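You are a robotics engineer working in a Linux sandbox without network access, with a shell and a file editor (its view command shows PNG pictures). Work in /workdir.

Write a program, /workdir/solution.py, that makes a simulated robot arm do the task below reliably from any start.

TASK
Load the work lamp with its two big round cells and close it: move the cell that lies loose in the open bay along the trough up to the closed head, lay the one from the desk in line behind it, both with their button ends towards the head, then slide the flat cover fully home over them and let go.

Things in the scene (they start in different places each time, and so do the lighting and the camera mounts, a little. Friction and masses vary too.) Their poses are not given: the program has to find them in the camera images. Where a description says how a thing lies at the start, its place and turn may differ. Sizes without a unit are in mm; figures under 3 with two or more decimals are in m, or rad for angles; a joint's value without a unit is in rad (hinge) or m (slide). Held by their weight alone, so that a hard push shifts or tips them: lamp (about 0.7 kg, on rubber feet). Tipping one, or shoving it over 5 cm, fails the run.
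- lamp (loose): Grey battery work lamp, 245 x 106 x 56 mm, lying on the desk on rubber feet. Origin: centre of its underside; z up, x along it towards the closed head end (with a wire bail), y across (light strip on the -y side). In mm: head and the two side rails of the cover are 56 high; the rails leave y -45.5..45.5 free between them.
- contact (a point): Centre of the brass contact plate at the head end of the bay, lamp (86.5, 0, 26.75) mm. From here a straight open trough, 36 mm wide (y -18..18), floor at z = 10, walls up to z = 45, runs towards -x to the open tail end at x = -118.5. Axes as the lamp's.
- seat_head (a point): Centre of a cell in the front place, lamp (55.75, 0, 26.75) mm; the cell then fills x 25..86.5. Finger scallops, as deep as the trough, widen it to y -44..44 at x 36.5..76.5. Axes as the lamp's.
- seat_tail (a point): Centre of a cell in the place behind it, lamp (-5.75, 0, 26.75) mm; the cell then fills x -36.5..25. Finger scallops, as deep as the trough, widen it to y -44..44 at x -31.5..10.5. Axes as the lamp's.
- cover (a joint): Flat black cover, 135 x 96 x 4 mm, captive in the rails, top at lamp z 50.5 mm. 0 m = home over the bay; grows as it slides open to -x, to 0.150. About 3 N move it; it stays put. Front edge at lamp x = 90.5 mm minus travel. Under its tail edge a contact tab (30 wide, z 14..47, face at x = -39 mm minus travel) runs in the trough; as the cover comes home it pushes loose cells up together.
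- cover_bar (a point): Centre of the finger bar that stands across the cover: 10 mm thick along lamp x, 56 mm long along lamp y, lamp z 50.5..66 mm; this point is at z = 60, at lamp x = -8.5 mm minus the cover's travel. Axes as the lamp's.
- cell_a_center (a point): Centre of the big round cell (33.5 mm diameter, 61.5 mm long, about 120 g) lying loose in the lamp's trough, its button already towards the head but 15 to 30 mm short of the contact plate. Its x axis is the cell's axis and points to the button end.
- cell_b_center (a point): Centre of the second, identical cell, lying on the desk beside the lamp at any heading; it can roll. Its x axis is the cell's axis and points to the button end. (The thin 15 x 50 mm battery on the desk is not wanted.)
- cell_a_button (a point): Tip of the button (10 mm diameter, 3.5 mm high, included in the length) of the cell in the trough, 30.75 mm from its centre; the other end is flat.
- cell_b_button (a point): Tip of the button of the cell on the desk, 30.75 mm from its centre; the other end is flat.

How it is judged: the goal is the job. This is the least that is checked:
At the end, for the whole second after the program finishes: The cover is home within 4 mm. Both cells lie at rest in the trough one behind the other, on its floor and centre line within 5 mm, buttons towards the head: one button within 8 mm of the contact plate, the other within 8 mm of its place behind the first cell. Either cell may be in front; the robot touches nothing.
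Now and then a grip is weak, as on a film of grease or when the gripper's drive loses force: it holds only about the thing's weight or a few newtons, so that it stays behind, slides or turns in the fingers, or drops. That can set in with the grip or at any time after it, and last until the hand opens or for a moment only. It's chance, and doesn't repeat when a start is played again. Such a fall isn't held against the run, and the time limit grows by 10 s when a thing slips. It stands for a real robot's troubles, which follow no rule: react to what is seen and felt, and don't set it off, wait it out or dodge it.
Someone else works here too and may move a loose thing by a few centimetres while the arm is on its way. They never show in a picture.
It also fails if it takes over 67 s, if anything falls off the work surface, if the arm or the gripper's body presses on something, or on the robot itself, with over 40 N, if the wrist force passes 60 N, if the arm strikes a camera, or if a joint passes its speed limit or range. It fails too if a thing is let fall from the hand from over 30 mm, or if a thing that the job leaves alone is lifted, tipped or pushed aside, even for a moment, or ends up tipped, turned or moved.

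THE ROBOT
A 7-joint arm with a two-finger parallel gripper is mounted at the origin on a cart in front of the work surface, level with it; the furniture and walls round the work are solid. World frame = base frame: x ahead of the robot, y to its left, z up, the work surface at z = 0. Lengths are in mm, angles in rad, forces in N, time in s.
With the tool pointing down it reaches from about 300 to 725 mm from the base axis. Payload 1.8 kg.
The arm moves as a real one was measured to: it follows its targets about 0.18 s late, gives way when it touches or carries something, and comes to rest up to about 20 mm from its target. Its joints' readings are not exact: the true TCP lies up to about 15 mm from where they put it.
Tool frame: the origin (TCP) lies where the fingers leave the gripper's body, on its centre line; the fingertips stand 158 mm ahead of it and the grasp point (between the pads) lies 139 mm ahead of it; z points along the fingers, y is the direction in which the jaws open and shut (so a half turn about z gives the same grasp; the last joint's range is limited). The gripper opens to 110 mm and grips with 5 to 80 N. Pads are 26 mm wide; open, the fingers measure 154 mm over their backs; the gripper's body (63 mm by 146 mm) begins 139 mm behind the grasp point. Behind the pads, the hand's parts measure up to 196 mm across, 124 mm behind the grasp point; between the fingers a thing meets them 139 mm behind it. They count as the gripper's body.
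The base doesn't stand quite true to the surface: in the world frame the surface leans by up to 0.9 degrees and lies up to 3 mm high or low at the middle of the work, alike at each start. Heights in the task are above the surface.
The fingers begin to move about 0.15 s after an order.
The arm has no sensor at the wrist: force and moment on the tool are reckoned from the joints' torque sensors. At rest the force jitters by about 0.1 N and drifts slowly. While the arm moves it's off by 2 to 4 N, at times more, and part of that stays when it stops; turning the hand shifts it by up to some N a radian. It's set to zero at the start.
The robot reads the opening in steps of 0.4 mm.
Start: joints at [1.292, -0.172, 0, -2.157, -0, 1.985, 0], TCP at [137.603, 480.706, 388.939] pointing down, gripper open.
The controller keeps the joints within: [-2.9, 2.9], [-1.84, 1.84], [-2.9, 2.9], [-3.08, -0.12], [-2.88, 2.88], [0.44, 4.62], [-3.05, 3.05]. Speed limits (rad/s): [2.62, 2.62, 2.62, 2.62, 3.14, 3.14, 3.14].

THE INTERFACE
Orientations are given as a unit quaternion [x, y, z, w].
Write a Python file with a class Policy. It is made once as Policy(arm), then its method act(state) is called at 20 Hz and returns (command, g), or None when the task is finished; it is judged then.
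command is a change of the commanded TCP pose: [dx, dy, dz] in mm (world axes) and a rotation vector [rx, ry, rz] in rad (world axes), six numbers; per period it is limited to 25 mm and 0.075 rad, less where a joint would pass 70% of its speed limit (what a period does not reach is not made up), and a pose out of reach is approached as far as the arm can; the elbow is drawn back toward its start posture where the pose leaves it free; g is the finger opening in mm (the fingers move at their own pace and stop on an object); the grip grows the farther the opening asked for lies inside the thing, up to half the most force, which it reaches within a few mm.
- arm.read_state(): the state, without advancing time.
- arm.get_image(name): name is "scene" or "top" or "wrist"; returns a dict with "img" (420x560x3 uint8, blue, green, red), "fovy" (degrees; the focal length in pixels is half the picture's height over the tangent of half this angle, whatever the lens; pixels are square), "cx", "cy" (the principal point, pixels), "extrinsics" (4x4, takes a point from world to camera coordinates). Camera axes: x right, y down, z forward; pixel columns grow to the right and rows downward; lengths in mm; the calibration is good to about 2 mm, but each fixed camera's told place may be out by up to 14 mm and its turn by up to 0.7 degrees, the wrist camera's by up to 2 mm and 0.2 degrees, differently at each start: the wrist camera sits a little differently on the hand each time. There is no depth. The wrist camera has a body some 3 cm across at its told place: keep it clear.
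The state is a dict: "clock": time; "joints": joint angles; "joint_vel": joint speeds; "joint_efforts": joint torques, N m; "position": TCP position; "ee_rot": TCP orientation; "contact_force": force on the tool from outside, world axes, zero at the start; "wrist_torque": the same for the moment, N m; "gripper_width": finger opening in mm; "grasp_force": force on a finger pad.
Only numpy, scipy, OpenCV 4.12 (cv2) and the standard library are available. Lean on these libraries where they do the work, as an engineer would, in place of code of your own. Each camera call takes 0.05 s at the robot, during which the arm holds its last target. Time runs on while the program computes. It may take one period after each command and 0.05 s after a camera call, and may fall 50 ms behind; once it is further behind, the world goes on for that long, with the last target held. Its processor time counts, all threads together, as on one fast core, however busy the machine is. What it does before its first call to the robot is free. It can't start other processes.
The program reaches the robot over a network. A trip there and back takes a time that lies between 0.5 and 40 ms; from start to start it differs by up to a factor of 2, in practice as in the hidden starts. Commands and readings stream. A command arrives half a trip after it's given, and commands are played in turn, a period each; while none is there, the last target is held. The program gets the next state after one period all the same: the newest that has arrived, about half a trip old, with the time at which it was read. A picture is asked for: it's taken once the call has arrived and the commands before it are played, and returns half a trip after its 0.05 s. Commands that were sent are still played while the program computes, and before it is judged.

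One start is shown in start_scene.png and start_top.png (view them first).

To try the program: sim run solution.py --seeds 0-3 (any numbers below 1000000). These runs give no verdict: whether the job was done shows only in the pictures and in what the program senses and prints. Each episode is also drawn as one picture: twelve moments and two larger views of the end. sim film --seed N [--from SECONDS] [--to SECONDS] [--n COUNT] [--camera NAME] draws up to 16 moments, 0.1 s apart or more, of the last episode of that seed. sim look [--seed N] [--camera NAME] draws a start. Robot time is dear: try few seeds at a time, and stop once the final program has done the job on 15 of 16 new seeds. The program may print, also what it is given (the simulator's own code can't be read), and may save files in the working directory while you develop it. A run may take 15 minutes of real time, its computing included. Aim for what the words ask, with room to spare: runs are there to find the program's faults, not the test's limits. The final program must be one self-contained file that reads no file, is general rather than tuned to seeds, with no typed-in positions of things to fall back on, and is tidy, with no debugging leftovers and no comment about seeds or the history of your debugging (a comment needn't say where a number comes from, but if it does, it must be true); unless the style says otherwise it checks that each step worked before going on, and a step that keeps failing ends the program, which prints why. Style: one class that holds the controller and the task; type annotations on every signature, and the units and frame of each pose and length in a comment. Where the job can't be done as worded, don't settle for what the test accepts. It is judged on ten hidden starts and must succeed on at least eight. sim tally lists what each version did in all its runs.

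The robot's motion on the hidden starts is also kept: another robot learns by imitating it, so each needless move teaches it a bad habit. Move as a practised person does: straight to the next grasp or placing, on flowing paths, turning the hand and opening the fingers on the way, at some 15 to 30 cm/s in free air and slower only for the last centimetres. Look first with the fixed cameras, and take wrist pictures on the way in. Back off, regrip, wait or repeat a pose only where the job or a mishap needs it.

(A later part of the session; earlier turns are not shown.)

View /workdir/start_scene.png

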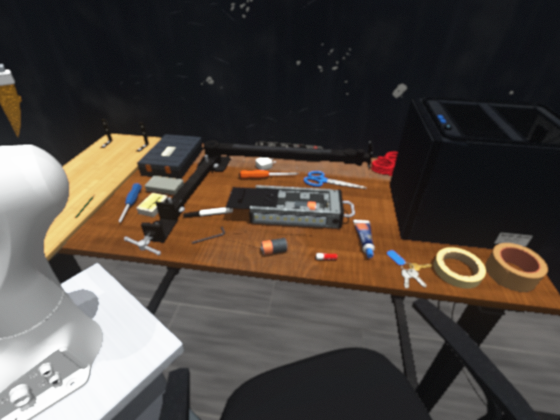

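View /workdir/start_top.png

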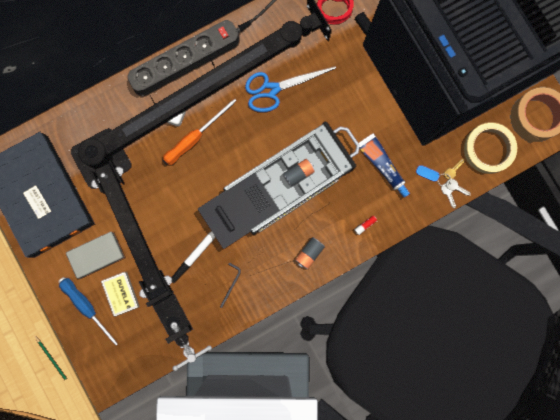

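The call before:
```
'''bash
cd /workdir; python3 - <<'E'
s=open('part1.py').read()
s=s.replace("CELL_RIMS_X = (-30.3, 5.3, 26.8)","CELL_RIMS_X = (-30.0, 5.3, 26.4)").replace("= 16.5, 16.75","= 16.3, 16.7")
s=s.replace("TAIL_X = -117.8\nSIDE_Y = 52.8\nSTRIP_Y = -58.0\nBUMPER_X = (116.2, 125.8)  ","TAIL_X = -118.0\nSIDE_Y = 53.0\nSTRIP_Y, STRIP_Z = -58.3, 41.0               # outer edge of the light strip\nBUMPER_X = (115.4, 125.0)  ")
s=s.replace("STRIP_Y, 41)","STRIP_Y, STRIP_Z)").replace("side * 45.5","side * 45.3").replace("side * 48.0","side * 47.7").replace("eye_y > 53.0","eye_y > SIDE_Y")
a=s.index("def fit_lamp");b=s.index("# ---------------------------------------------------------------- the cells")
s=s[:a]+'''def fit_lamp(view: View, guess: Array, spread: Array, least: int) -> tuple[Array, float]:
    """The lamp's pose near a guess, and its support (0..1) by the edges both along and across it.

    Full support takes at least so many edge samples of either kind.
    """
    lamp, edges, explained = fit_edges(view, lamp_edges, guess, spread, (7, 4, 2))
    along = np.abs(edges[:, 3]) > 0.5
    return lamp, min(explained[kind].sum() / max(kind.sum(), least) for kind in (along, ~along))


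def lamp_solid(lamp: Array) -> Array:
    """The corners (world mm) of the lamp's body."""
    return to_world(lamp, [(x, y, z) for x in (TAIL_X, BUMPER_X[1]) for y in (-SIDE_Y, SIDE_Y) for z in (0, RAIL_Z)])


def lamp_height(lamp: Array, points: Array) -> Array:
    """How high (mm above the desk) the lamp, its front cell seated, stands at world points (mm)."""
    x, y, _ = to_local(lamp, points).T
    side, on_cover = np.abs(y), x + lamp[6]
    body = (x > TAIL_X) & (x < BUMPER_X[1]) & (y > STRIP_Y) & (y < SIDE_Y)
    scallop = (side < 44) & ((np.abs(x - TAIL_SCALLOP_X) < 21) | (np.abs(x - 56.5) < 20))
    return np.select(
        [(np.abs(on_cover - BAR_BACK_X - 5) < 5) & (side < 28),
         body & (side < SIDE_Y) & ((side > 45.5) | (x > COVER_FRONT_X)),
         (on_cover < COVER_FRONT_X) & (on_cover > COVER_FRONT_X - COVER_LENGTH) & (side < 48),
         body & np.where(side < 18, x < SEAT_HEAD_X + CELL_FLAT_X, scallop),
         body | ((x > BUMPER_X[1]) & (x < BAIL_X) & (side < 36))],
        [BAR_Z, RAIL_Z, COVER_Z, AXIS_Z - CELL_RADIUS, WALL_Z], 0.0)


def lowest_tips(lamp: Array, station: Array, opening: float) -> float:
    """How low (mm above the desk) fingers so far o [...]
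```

View /workdir/m.png

```text
seed 0: ran (17.97 s, 0.1 s of it while the program computed)
  peaks (forces smoothed over 0.04 s; joint_speed as a share of its limit): {'wrist_N': 3.81, 'joint_speed': 0.48}
  printed:
    Traceback (most recent call last):
      File "/workdir/dev.py", line 1040, in act
        try: r=super().act(state)
               ~~~~~~~~~~~^^^^^^^
      File "/workdir/dev.py", line 523, in act
        next(self.task)
        ~~~~^^^^^^^^^^^
      File "/workdir/dev.py", line 807, in load_lamp
        yield from self.close_cover()
      File "/workdir/dev.py", line 1011, in close_cover
        self.follow(*[(lambda: self.at_lamp(x - 6.0, 0, BAR_Z + 4.0, yaw), NEAR)] * (self.tips()[2] < BAR_Z),
                     ~~~~~~~~~~~~~~~~~~~~~~~~~~~~~~~~~~~~~~~~~~~~~~~~~~~~~~~~~~~~~^~~~~~~~~~~~~~~~~~~~~~~~~~
    TypeError: can't multiply sequence by non-int of type 'numpy.bool'
    
    LOG 901409 survey@0.1 seat_front_cell@0.4 pick_cell@5.6 lay_cell@9.0 close_cover@12.9 front 55.8 travel 0.0
seed 0 drawn, picture: /workdir/pics/film_15_0.png
1 run
 0.07 survey/see_desk_cell       [-560.9 -352.5  225.7]  151.4 e [ 0. -0. -0.] tr [ 0. -0. -0.] F [ 0.1  0.1 -0. ] w 110.4 0
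 0.41 seat_front_cell/close_in   [-560.9 -352.5  225.7]  151.4 e [-0.  0.  0.] tr [0. 0. 0.] F [ 0.3 -0.1  0.1] w 110.4 0
 0.56 seat_front_cell/close_in   [-562.  -351.7  224.5]  151.3 e [ 1.4 -0.6  1.1] tr [ 0.1 -0.   0. ] F [-0.5 -1.1 -0.4] w 110.4 0
 0.71 seat_front_cell/close_in   [-551.1 -344.7  221.2]  148.0 e [3.6 0.9 2. ] tr [ 0.2 -0.   0.1] F [-3.  -2.3 -0.6] w 110.4 0
 0.86 seat_front_cell/close_in   [-518.9 -324.   216.5]  138.9 e [2.9 0.3 1. ] tr [ 0.3 -0.   0.1] F [ 1.7  1.2 -0.6] w 110.4 0
 1.01 seat_front_cell/close_in   [-482.1 -300.4  211.2]  128.7 e [-0.3 -1.7  0.1] tr [ 0.3 -0.   0.1] F [ 1.1  2.2 -0.9] w 110.4 0
 1.16 seat_front_cell/close_in   [-447.4 -279.1  205.2]  118.8 e [-1.3 -1.2  0. ] tr [ 0.2 -0.1  0.1] F [2.7 2.4 0.6] w 110.4 0
 1.31 seat_front_cell/close_in   [-414.6 -259.1  198.7]  109.0 e [-0.4  0.4  0.4] tr [ 0.2 -0.1  0.2] F [ 2.3  2.2 -0.5] w 110.4 0
 1.46 seat_front_cell/close_in   [-381.7 -238.1  192.4]   99.1 e [0.3 1.  0.6] tr [ 0.2 -0.1  0.2] F [ 5.4  4.7 -0.6] w 110.4 0
 1.61 seat_front_cell/close_in   [-347.6 -216.7  186.9]   89.2 e [-0.1  1.3 -0.1] tr [ 0.2 -0.   0.2] F [ 5.9  4.8 -2. ] w 110.4 0
 1.76 seat_front_cell/close_in   [-313.6 -195.8  182.1]   79.3 e [-0.4  2.1 -1.4] tr [0.2 0.  0.1] F [ 6.3  4.5 -1.8] w 110.4 0
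 1.91 seat_front_cell/close_in   [-280.7 -175.6  173.8]   69.4 e [0.4 3.5 0.7] tr [0.2 0.1 0.1] F [ 8.9  3.7 -1.6] w 110.4 0
 2.06 seat_front_cell/close_in   [-248.  -153.7  166.9]   59.6 e [1.4 3.2 1.5] tr [0.2 0.2 0.2] F [10.2  2.5 -1.7] w 110.4 0
 2.21 seat_front_cell/close_in   [-213.6 -130.5  161.5]   49.7 e [0.6 1.6 0.7] tr [0.3 0.3 0.2] F [ 9.   0.7 -0.6] w 110.4 0
 2.36 seat_front_cell/close_in   [-179.4 -108.6  155.9]   39.8 e [0.1 1.4 0.3] tr [0.3 0.3 0.2] F [12.1  1.  -2.2] w 110.4 0
 2.51 seat_front_cell/close_in   [-145.7  -87.5  149.8]   29.9 e [0.1 2.  0.2] tr [0.3 0.4 0.2] F [13.9  0.5 -0.9] w 110.4 0
 2.66 seat_front_cell/close_in   [-111.9  -66.2  143.8]   19.9 e [-0.   2.4  0. ] tr [0.3 0.4 0.2] F [13.3 -1.4 -0.7] w 110.4 0
 2.90 seat_front_cell/close_in   [-65.9 -29.6 131.2]    6.7 e [-9.3 -4.   2.8] tr [0.1 0.4 0.3] F [15.1 -0.9 -0.8] w 110.4 0
 3.05 seat_front_cell/close_in   [-48.3 -17.2 121.4]    1.4 e [-2.5 -1.3  2.6] tr [-0.2  0.2  0.4] F [14.  -0.2 -0.7] w 81.3 0
 3.29 seat_front_cell/lower      [-17.6  -3.3  87.7]   -0.3 e [ 0.8  2.6 -3.2] tr [-0.1  0.4  0.3] F [14.9 -3.1 -0.8] w 3.0 0
 3.44 seat_front_cell/lower      [-8.7 -2.4 71.2]   -0.2 e [-5.1  3.   5.3] tr [-0.8  0.8  0.8] F [14.9 -4.8 -1.3] w 0.4 0
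 3.59 seat_front_cell/lower      [-9.7  0.4 63.3]   -0.1 e [-3.1  0.5  0.1] tr [-1.4  1.1  1.1] F [13.  -3.5 -0.6] w 0.4 0
 3.83 seat_front_cell/lower      [-10.6   1.4  44.8]   -0.0 e [-1.1 -0.7  1.3] tr [-1.6  0.9  1. ] F [15.1 -3.1 -0.6] w 0.4 0
 3.98 seat_front_cell/lower      [-10.    0.1  35.2]   -0.0 e [-1.6  0.4  3.9] tr [-1.9  1.   1.9] F [13.5 -3.8 -0.3] w 0.4 0
 4.13 seat_front_cell/lower      [-10.2   0.2  30.1]   -0.1 e [-1.7  0.   0.5] tr [-2.3  1.   2.3] F [14.2 -2.7 -0.5] w 0.4 0
 4.28 seat_front_cell/push       [-11.1   0.   27.9]   -0.1 e [-1.2 -0.  -1. ] tr [-2.7  1.   2.1] F [13.9 -2.1 -0.8] w 0.4 0
 4.43 seat_front_cell/push       [-12.   -0.1  27.1]   -0.0 e [-0.3  0.1 -0.4] tr [-2.8  1.   2. ] F [13.8 -2.7 -1.6] w 0.4 0
 4.58 seat_front_cell/push       [-12.1  -0.3  26.6]   -0.1 e [1.4 0.3 0.1] tr [-2.6  1.1  2. ] F [14.  -2.6 -0.6] w 0.4 0
 4.73 seat_front_cell/push       [-5.9 -1.5 26.3]   -0.1 e [1.7 1.5 0.5] tr [-2.3  1.3  2. ] F [13.5 -3.5 -0.7] w 0.4 0
 4.88 seat_front_cell/push       [ 1.7 -0.9 26.4]   -0.1 e [1.1 0.9 0.3] tr [-2.   1.6  2.1] F [13.7 -3.6 -1.3] w 0.4 0
 5.03 seat_front_cell/push       [ 8.3  0.5 26.4]   -0.0 e [ 0.4 -0.5  0.4] tr [-1.9  1.6  2.2] F [13.7 -3.5 -0.8] w 0.4 0
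 5.18 seat_front_cell/push       [13.7  1.2 26.1]   -0.0 e [ 0.3 -1.2  0.7] tr [-1.8  1.3  2.3] F [10.6 -4.9  1.6] w 0.4 3
 5.33 seat_front_cell/photograph [13.4  1.2 26.2]    0.0 e [ 2.5 -1.2  0.5] tr [-1.3  1.   2.5] F [13.8 -4.2 -0.3] w 0.4 0
 5.58 pick_cell/reach_cell       [13.8  1.5 26.8]   -0.0 e [ 2.4 -1.1  0.8] tr [-0.7  0.8  2.6] F [13.4 -4.   0.3] w 0.4 1
 5.73 pick_cell/reach_cell       [13.6  1.2 28.2]    0.2 e [ 0.5 -0.9  2. ] tr [-0.5  0.6  2.8] F [16.  -3.2 -0.9] w 0.4 0
 5.88 pick_cell/reach_cell       [10.9  0.2 39.3]    0.2 e [-2.1 -0.2  4.2] tr [-0.7  0.6  3.2] F [14.8 -2.1 -1.7] w 0.4 0
 6.03 pick_cell/reach_cell       [ 9.3 -1.3 57.4]    1.1 e [-0.6 -0.4  3.7] tr [-0.8  0.6  3.5] F [12.8 -2.4 -1.6] w 0.4 0
 6.18 pick_cell/reach_cell       [12.  -6.8 72.6]    8.7 e [ 0.1 -4.2 -0.4] tr [-0.8  0.4  3.6] F [14.1 -0.3 -0.7] w 0.4 0
 6.33 pick_cell/reach_cell       [ 17.8 -19.8  79.1]   20.1 e [-1.  -4.3 -1.8] tr [-0.8  0.2  3.5] F [13.   1.2 -0.5] w 29.5 0
 6.48 pick_cell/reach_cell       [ 23.2 -36.   78.8]   32.3 e [-1.6 -1.3 -0.8] tr [-0.9  0.1  3.4] F [12.9  1.2  0.1] w 51.0 0
 6.63 pick_cell/reach_cell       [ 27.5 -49.   77.5]   44.0 e [-1.1 -1.4  0.4] tr [-1.  -0.   3.4] F [11.1  2.4 -0.7] w 51.8 0
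 6.78 pick_cell/reach_cell       [ 31.2 -61.5  77.3]   55.6 e [-0.  -2.1  0.6] tr [-1.  -0.1  3.4] F [10.6  1.8 -0.6] w 52.2 0
 6.93 pick_cell/reach_cell       [ 35.6 -74.5  77.9]   67.2 e [ 0.4 -2.3  0. ] tr [-1.  -0.2  3.5] F [ 8.5  4.3 -0.5] w 52.2 0
 7.17 pick_cell/reach_cell       [ 41.  -92.2  78.8]   82.5 e [-0.8  1.5 -0.9] tr [-0.9 -0.2  3.4] F [ 6.5  4.6 -0.2] w 52.2 0
 7.33 pick_cell/reach_cell       [  42.8 -100.5   79. ]   91.3 e [ 1.2 -0.5 -1.1] tr [-0.9 -0.2  3.4] F [ 6.7  4.1 -1.6] w 52.2 0
 7.57 pick_cell/reach_cell       [  47.6 -119.3   78.3]  108.8 e [ 2.5 -2.8  0.3] tr [-0.8 -0.3  3.3] F [ 2.6  4.1 -0.3] w 52.2 0
 7.72 pick_cell/reach_cell       [  52.2 -129.2   77.3]  115.0 e [-0.6  2.6  0.4] tr [-0.8 -0.2  3.4] F [ 2.4  3.9 -0.7] w 52.2 0
 7.87 pick_cell/reach_cell       [  52.9 -132.7   69. ]  118.6 e [ 1.3  0.  -2.3] tr [-0.7 -0.1  3.2] F [1.9 3.9 1.4] w 52.2 0
 8.12 pick_cell/reach_cell       [  53.4 -135.5   46.2]  118.3 e [ 2.6  0.3 -0.9] tr [-0.3 -0.1  2.8] F [ 2.   3.5 -0.7] w 52.2 0
 8.27 pick_cell/reach_cell       [  54.8 -135.3   39. ]  118.2 e [ 1.3 -0.   0.5] tr [-0.  -0.1  2.9] F [2.2 1.9 0.9] w 52.2 0
 8.42 pick_cell/reach_cell       [  57.  -135.    27.8]  118.3 e [-0.8 -0.3 -1.8] tr [-0.  -0.1  2.7] F [2.1 1.4 0.4] w 52.2 0
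 8.57 pick_cell/reach_cell       [  58.  -136.1   16. ]  118.7 e [-1.8  0.8 -1.4] tr [-0.4 -0.   2.3] F [1.8 3.  0. ] w 52.2 0
 8.72 pick_cell/wait             [  56.8 -136.3    7.7]  118.7 e [-0.5  1.   0.3] tr [-0.6  0.2  2.3] F [ 2.6  2.6 -0.6] w 52.2 0
 8.87 pick_cell/wait             [  55.1 -135.6    5. ]  118.8 e [1.2 0.3 1.5] tr [-0.5  0.3  2.5] F [ 1.8  3.1 -0.5] w 52.2 0
 9.02 lay_cell/close_in          [  55.2 -135.6    5. ]  118.7 e [1.1 0.3 1.5] tr [-0.2  0.4  2.9] F [ 2.   2.5 -0.1] w 30.6 40
 9.17 lay_cell/close_in          [  55.9 -135.9    5.1]  118.7 e [0.4 0.6 1.5] tr [-0.   0.5  3.2] F [ 2.2  2.2 -1.5] w 30.6 40
 9.32 lay_cell/close_in          [  56.9 -135.2    7.6]  118.6 e [-0.6 -0.1  2.7] tr [-0.1  0.5  3.5] F [ 2.1  2.8 -2.1] w 30.6 40
 9.47 lay_cell/close_in          [  55.3 -134.5   20.9]  117.1 e [0.5 0.2 5.3] tr [-0.1  0.5  3.7] F [ 3.8  3.  -3.9] w 30.6 40
 9.62 lay_cell/close_in          [  52.1 -128.4   41.9]  109.1 e [ 0.9 -0.4  4.6] tr [-0.   0.5  3.9] F [ 4.3  3.8 -2.8] w 30.6 40
 9.77 lay_cell/close_in          [  49.5 -120.    64.1]   97.5 e [-0.2 -1.4  2.6] tr [-0.   0.5  4.1] F [ 5.1  1.9 -0.9] w 30.6 40
 9.92 lay_cell/close_in          [  45.2 -109.7   77.9]   85.6 e [-1.2 -0.9  0.3] tr [-0.1  0.4  4.2] F [7.7 3.8 1.1] w 30.6 40
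10.07 lay_cell/close_in          [ 38.1 -97.3  81.1]   74.0 e [-1.3  1.4 -1.9] tr [-0.1  0.5  4.1] F [ 8.3  4.2 -1.9] w 30.6 40
10.22 lay_cell/close_in          [ 30.4 -82.2  79.9]   62.4 e [-1.2  1.4 -0.9] tr [-0.2  0.5  4. ] F [11.1  2.6 -3. ] w 30.6 40
10.37 lay_cell/close_in          [ 23.1 -66.2  77.6]   50.8 e [-1.3  0.5  1.3] tr [-0.3  0.6  4.1] F [11.1  1.6 -1.5] w 30.6 40
10.61 lay_cell/close_in          [ 14.  -43.8  74.8]   35.8 e [ 0.8 -4.2  2.9] tr [-0.2  0.4  4.2] F [12.7  2.5 -1.6] w 30.6 40
10.76 lay_cell/close_in          [ 10.4 -34.7  74.9]   27.0 e [-1.5 -1.4  2.7] tr [-0.2  0.3  4.3] F [13.1 -1.9 -1.6] w 30.6 40
10.91 lay_cell/close_in          [  4.6 -22.8  76.4]   16.2 e [-3.5  2.1  1.1] tr [-0.4  0.4  4.4] F [14.2 -0.8 -3.2] w 30.6 40
11.15 lay_cell/lower             [-7.2 -3.5 73.2]    2.5 e [ 0.2 -2.2  0.9] tr [-0.6  0.3  4.5] F [14.  -3.  -2.2] w 30.6 40
11.30 lay_cell/lower             [-8.6 -3.1 63.3]   -0.1 e [-0.8  1.8  1.2] tr [-0.6  0.3  4.8] F [13.8 -4.9 -2.5] w 30.6 40
11.54 lay_cell/lower             [-7.6 -0.2 45.9]   -0.3 e [-2.2  0.4 -1.3] tr [-0.9  0.6  4.7] F [13.7 -2.1 -1.4] w 30.6 40
11.69 lay_cell/lower             [-7.9 -0.8 34.6]   -0.2 e [-1.9  1.1  4.7] tr [-1.2  0.7  5.2] F [14.7 -2.8 -1.6] w 30.6 40
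11.84 lay_cell/lower             [-7.9 -0.8 26.1]   -0.1 e [-1.9  1.1  0.5] tr [-1.6  0.9  5.5] F [15.1 -2.3 -2.9] w 30.6 40
11.99 lay_cell/lower             [-8.1 -0.8 19.8]   -0.0 e [-1.9  1.2 -1.6] tr [-2.1  1.2  5.3] F [14.9 -1.9 -3. ] w 30.6 40
12.14 lay_cell/wait              [-8.6 -0.6 15.7]    0.0 e [-1.5  1.1 -0.8] tr [-2.4  1.5  5. ] F [15.  -2.4 -2.6] w 30.6 40
12.29 lay_cell/wait              [-9.1 -0.4 14.1]    0.0 e [-0.9  0.8  0.6] tr [-2.7  1.7  5. ] F [13.9 -3.9 -0.2] w 30.6 40
12.44 lay_cell/wait              [-9.4 -0.2 14.1]    0.0 e [-0.6  0.7  0.5] tr [-2.9  1.8  5.2] F [13.6 -3.3 -1.2] w 41.2 0
12.59 lay_cell/wait              [-9.7 -0.1 14.3]    0.0 e [-0.4  0.5  0.6] tr [-3.   1.9  5.3] F [13.6 -2.8 -1.4] w 43.1 0
12.74 lay_cell/photograph        [-9.3  2.1 21. ]    0.0 e [-0.7 -1.7  1.5] tr [-3.   1.9  5.4] F [13.3 -2.5 -2. ] w 43.1 0
12.98 close_cover/close_in       [-8.5  3.9 49.7]   -0.1 e [-0.5 -3.5 -4.6] tr [-3.1  1.5  5.3] F [15.5 -2.4 -0.6] w 43.1 0
13.13 close_cover/close_in       [-11.1   2.7  62.5]    0.1 e [-0.3 -2.3 -2.2] tr [-3.1  1.4  5. ] F [16.2 -3.2 -0.9] w 43.1 0
13.28 close_cover/close_in       [-31.1   2.4  76.5]    0.2 e [-2.4 -2.1  2.4] tr [-3.2  1.3  5. ] F [18.3 -4.  -1.5] w 43.1 0
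13.53 close_cover/close_in       [-96.6   3.   95.7]    0.2 e [-0.6 -3.9 -1.6] tr [-3.2  1.1  5.1] F [12.2 -2.6 -0.9] w 43.1 0
13.68 close_cover/close_in       [-125.4    0.4   97. ]    0.4 e [14.7 -1.4 -2.6] tr [-2.7  1.   5. ] F [14.8 -3.5 -0.9] w 42.3 0
13.83 close_cover/close_in       [-146.3   -1.3   96.4]    0.1 e [-4.5  0.4 -1.9] tr [-2.7  1.   4.8] F [15.4 -3.9 -0.6] w 30.6 0
14.07 close_cover/lower          [-175.7   -2.8   81.6]    0.0 e [-2.9  1.1 -2. ] tr [-3.7  1.2  4.3] F [13.  -3.3 -1.4] w 29.9 0
14.22 close_cover/lower          [-179.8   -2.3   72.8]    0.1 e [0.4 0.7 1.1] tr [-3.7  1.4  4.6] F [13.8 -3.8 -0.7] w 29.9 0
14.38 close_cover/lower          [-180.5   -1.    71. ]    0.1 e [ 0.6  0.3 -0.5] tr [-3.6  1.5  4.6] F [14.7 -3.9  0.2] w 29.9 0
14.53 close_cover/lower          [-181.     0.5   65.9]    0.1 e [ 0.7 -0.6 -3. ] tr [-3.5  1.5  4.1] F [14.8 -3.6  0.2] w 29.9 0
14.68 close_cover/lower          [-181.4    1.    59.3]    0.1 e [ 1.  -1.  -2.6] tr [-3.2  1.3  3.4] F [14.  -2.4 -2.3] w 29.9 0
14.82 close_cover/push           [-181.     0.5   55.6]    0.1 e [ 0.6 -0.5 -0.1] tr [-3.1  1.1  3.1] F [14.5 -2.8 -1.4] w 29.9 0
14.97 close_cover/push           [-180.4    0.    54.6]    0.0 e [ 0.  -0.   0.9] tr [-3.   1.1  3.3] F [14.5 -2.7 -1.3] w 29.9 0
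15.12 close_cover/push           [-177.8    0.2   54.5]   -0.2 e [ 0.7 -0.2  1. ] tr [-2.9  1.   3.5] F [13.4 -4.3 -0.5] w 29.9 0
15.28 close_cover/push           [-168.     0.9   54.6]   -0.2 e [ 1.5 -0.9  0.9] tr [-2.8  1.   3.6] F [11.4 -4.  -1.2] w 29.9 1
15.43 close_cover/push           [-151.     0.5   54.2]   -0.0 e [ 2.4 -0.5  1.3] tr [-2.5  0.9  3.7] F [11.  -2.6 -2.2] w 29.9 2
15.57 close_cover/push           [-129.     0.2   53.8]   -0.1 e [-0.1 -0.2  1.7] tr [-2.5  0.9  3.9] F [12.7 -2.5 -2.3] w 29.9 2
15.72 close_cover/push           [-107.8   -0.2   53.4]   -0.1 e [-1.8  0.2  2.1] tr [-2.6  0.9  4.1] F [10.6  0.1 -2.3] w 29.9 2
15.88 close_cover/push           [-89.   -0.9  53.6]   -0.1 e [-1.1  0.9  1.9] tr [-2.8  0.9  4.3] F [ 9.6 -2.8 -2.1] w 29.9 1
16.02 close_cover/push           [-71.2  -1.2  54.2]   -0.1 e [0.6 1.2 1.3] tr [-2.8  1.1  4.5] F [11.4 -2.8 -2.4] w 29.9 1
16.18 close_cover/push           [-52.6  -1.4  55.2]   -0.1 e [1.2 1.4 0.3] tr [-2.6  1.3  4.6] F [11.3 -2.8 -3.3] w 29.9 1
16.32 close_cover/push           [-37.   -1.5  55.1]   -0.1 e [-0.3  1.5  0.4] tr [-2.5  1.6  4.6] F [11.4 -6.  -0.6] w 29.9 1
16.48 close_cover/push           [-28.3  -1.6  54.9]   -0.1 e [-2.4  1.6  0.6] tr [-2.9  2.   4.8] F [11.2 -2.6 -1.9] w 29.9 1
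16.62                            [-23.5  -1.6  54.9]   -0.1 e [-2.2  1.7  0.6] tr [-3.3  2.2  4.9] F [10.8 -4.3 -2.1] w 29.9 1
 0.07  L[604.3  10.1   0.5 147.2][-77.3   0.    0. ] 0.92 C[39.3 -1.  26.8][-0.  0.] 0.84 c0.00 C[  56.2 -136.3   16.9][119.   0.] 0.86
 2.66  L[602.    3.4   3.9 146.2][-77.2  -0.9   0. ] 1.00 C[39.3 -0.6 27.1][ 1. -0.] 0.84
 3.15  L[601.2   2.6   3.1 146.2][-77.1  -0.4  -0. ] 1.00 C[39.6  0.2 25.4][-0.  0.] 1.00
 3.64  L[600.7   3.2   2.  146.2][-77.1  -0.3  -0. ] 1.00 C[39.4 -0.  25.8][ 0. -0.] 1.00
 5.33  L[600.2   3.5   1.3 146.2][-77.   -0.2  -0. ] 0.96 C[55.8  1.3 27.2][ 0. -0.] 1.00 C[  54.  -129.9   17. ][119.   0.] 0.53 C[  56.8 -134.7   17.4][119.   0.] 1.00
 6.93  L[599.1   0.5   1.  146.2][-77.1  -1.    0.1] 0.83 C[  55.8 -135.6   16.1][118.   0.] 0.54 c0.22 c0.22 c0.16 c0.19
 7.42  L[599.1   0.    0.9 146.8][-77.1  -0.1   0.1] 0.88 C[  56.4 -135.1   18.6][119.   0.] 0.98
 7.92  L[598.9   0.4   1.1 146.8][-76.8   0.1  -0. ] 0.86 C[  56.3 -135.3   17.6][119.   0.] 0.94
10.37  C[ 23.5 -62.9  87.6][48.  1.] 0.92 L[599.1   1.5   1.7 146.7][-77.   -0.6  -0.2] 0.80
10.91  C[  2.7 -21.1  87.7][13.  2.] 0.88 L[600.5   2.5   2.3 146.7][-77.2  -0.5  -0.2] 1.00
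11.40  C[-8.1 -2.1 65.6][-0.  3.] 0.88 L[600.9   3.    1.7 146.7][-77.1  -0.3  -0.1] 1.00
12.74  L[600.7   3.9   1.5 147.3][-77.   -0.3  -0. ] 0.91 C[-7.9 -0.6 26.9][-0.  0.] 0.72 C[-7.9 -0.6 26.7][-0. -0.] 0.72
13.38  L[601.7   2.5   2.1 147.2][-77.   -1.2  -0.3] 0.90
13.88  L[602.7   4.9   3.3 146. ][-77.   -1.1  -0.3] 0.96
cpu [0.016, 0.016, 0.022, 0.023, 0.024, 0.024, 0.032, 0.127]
```

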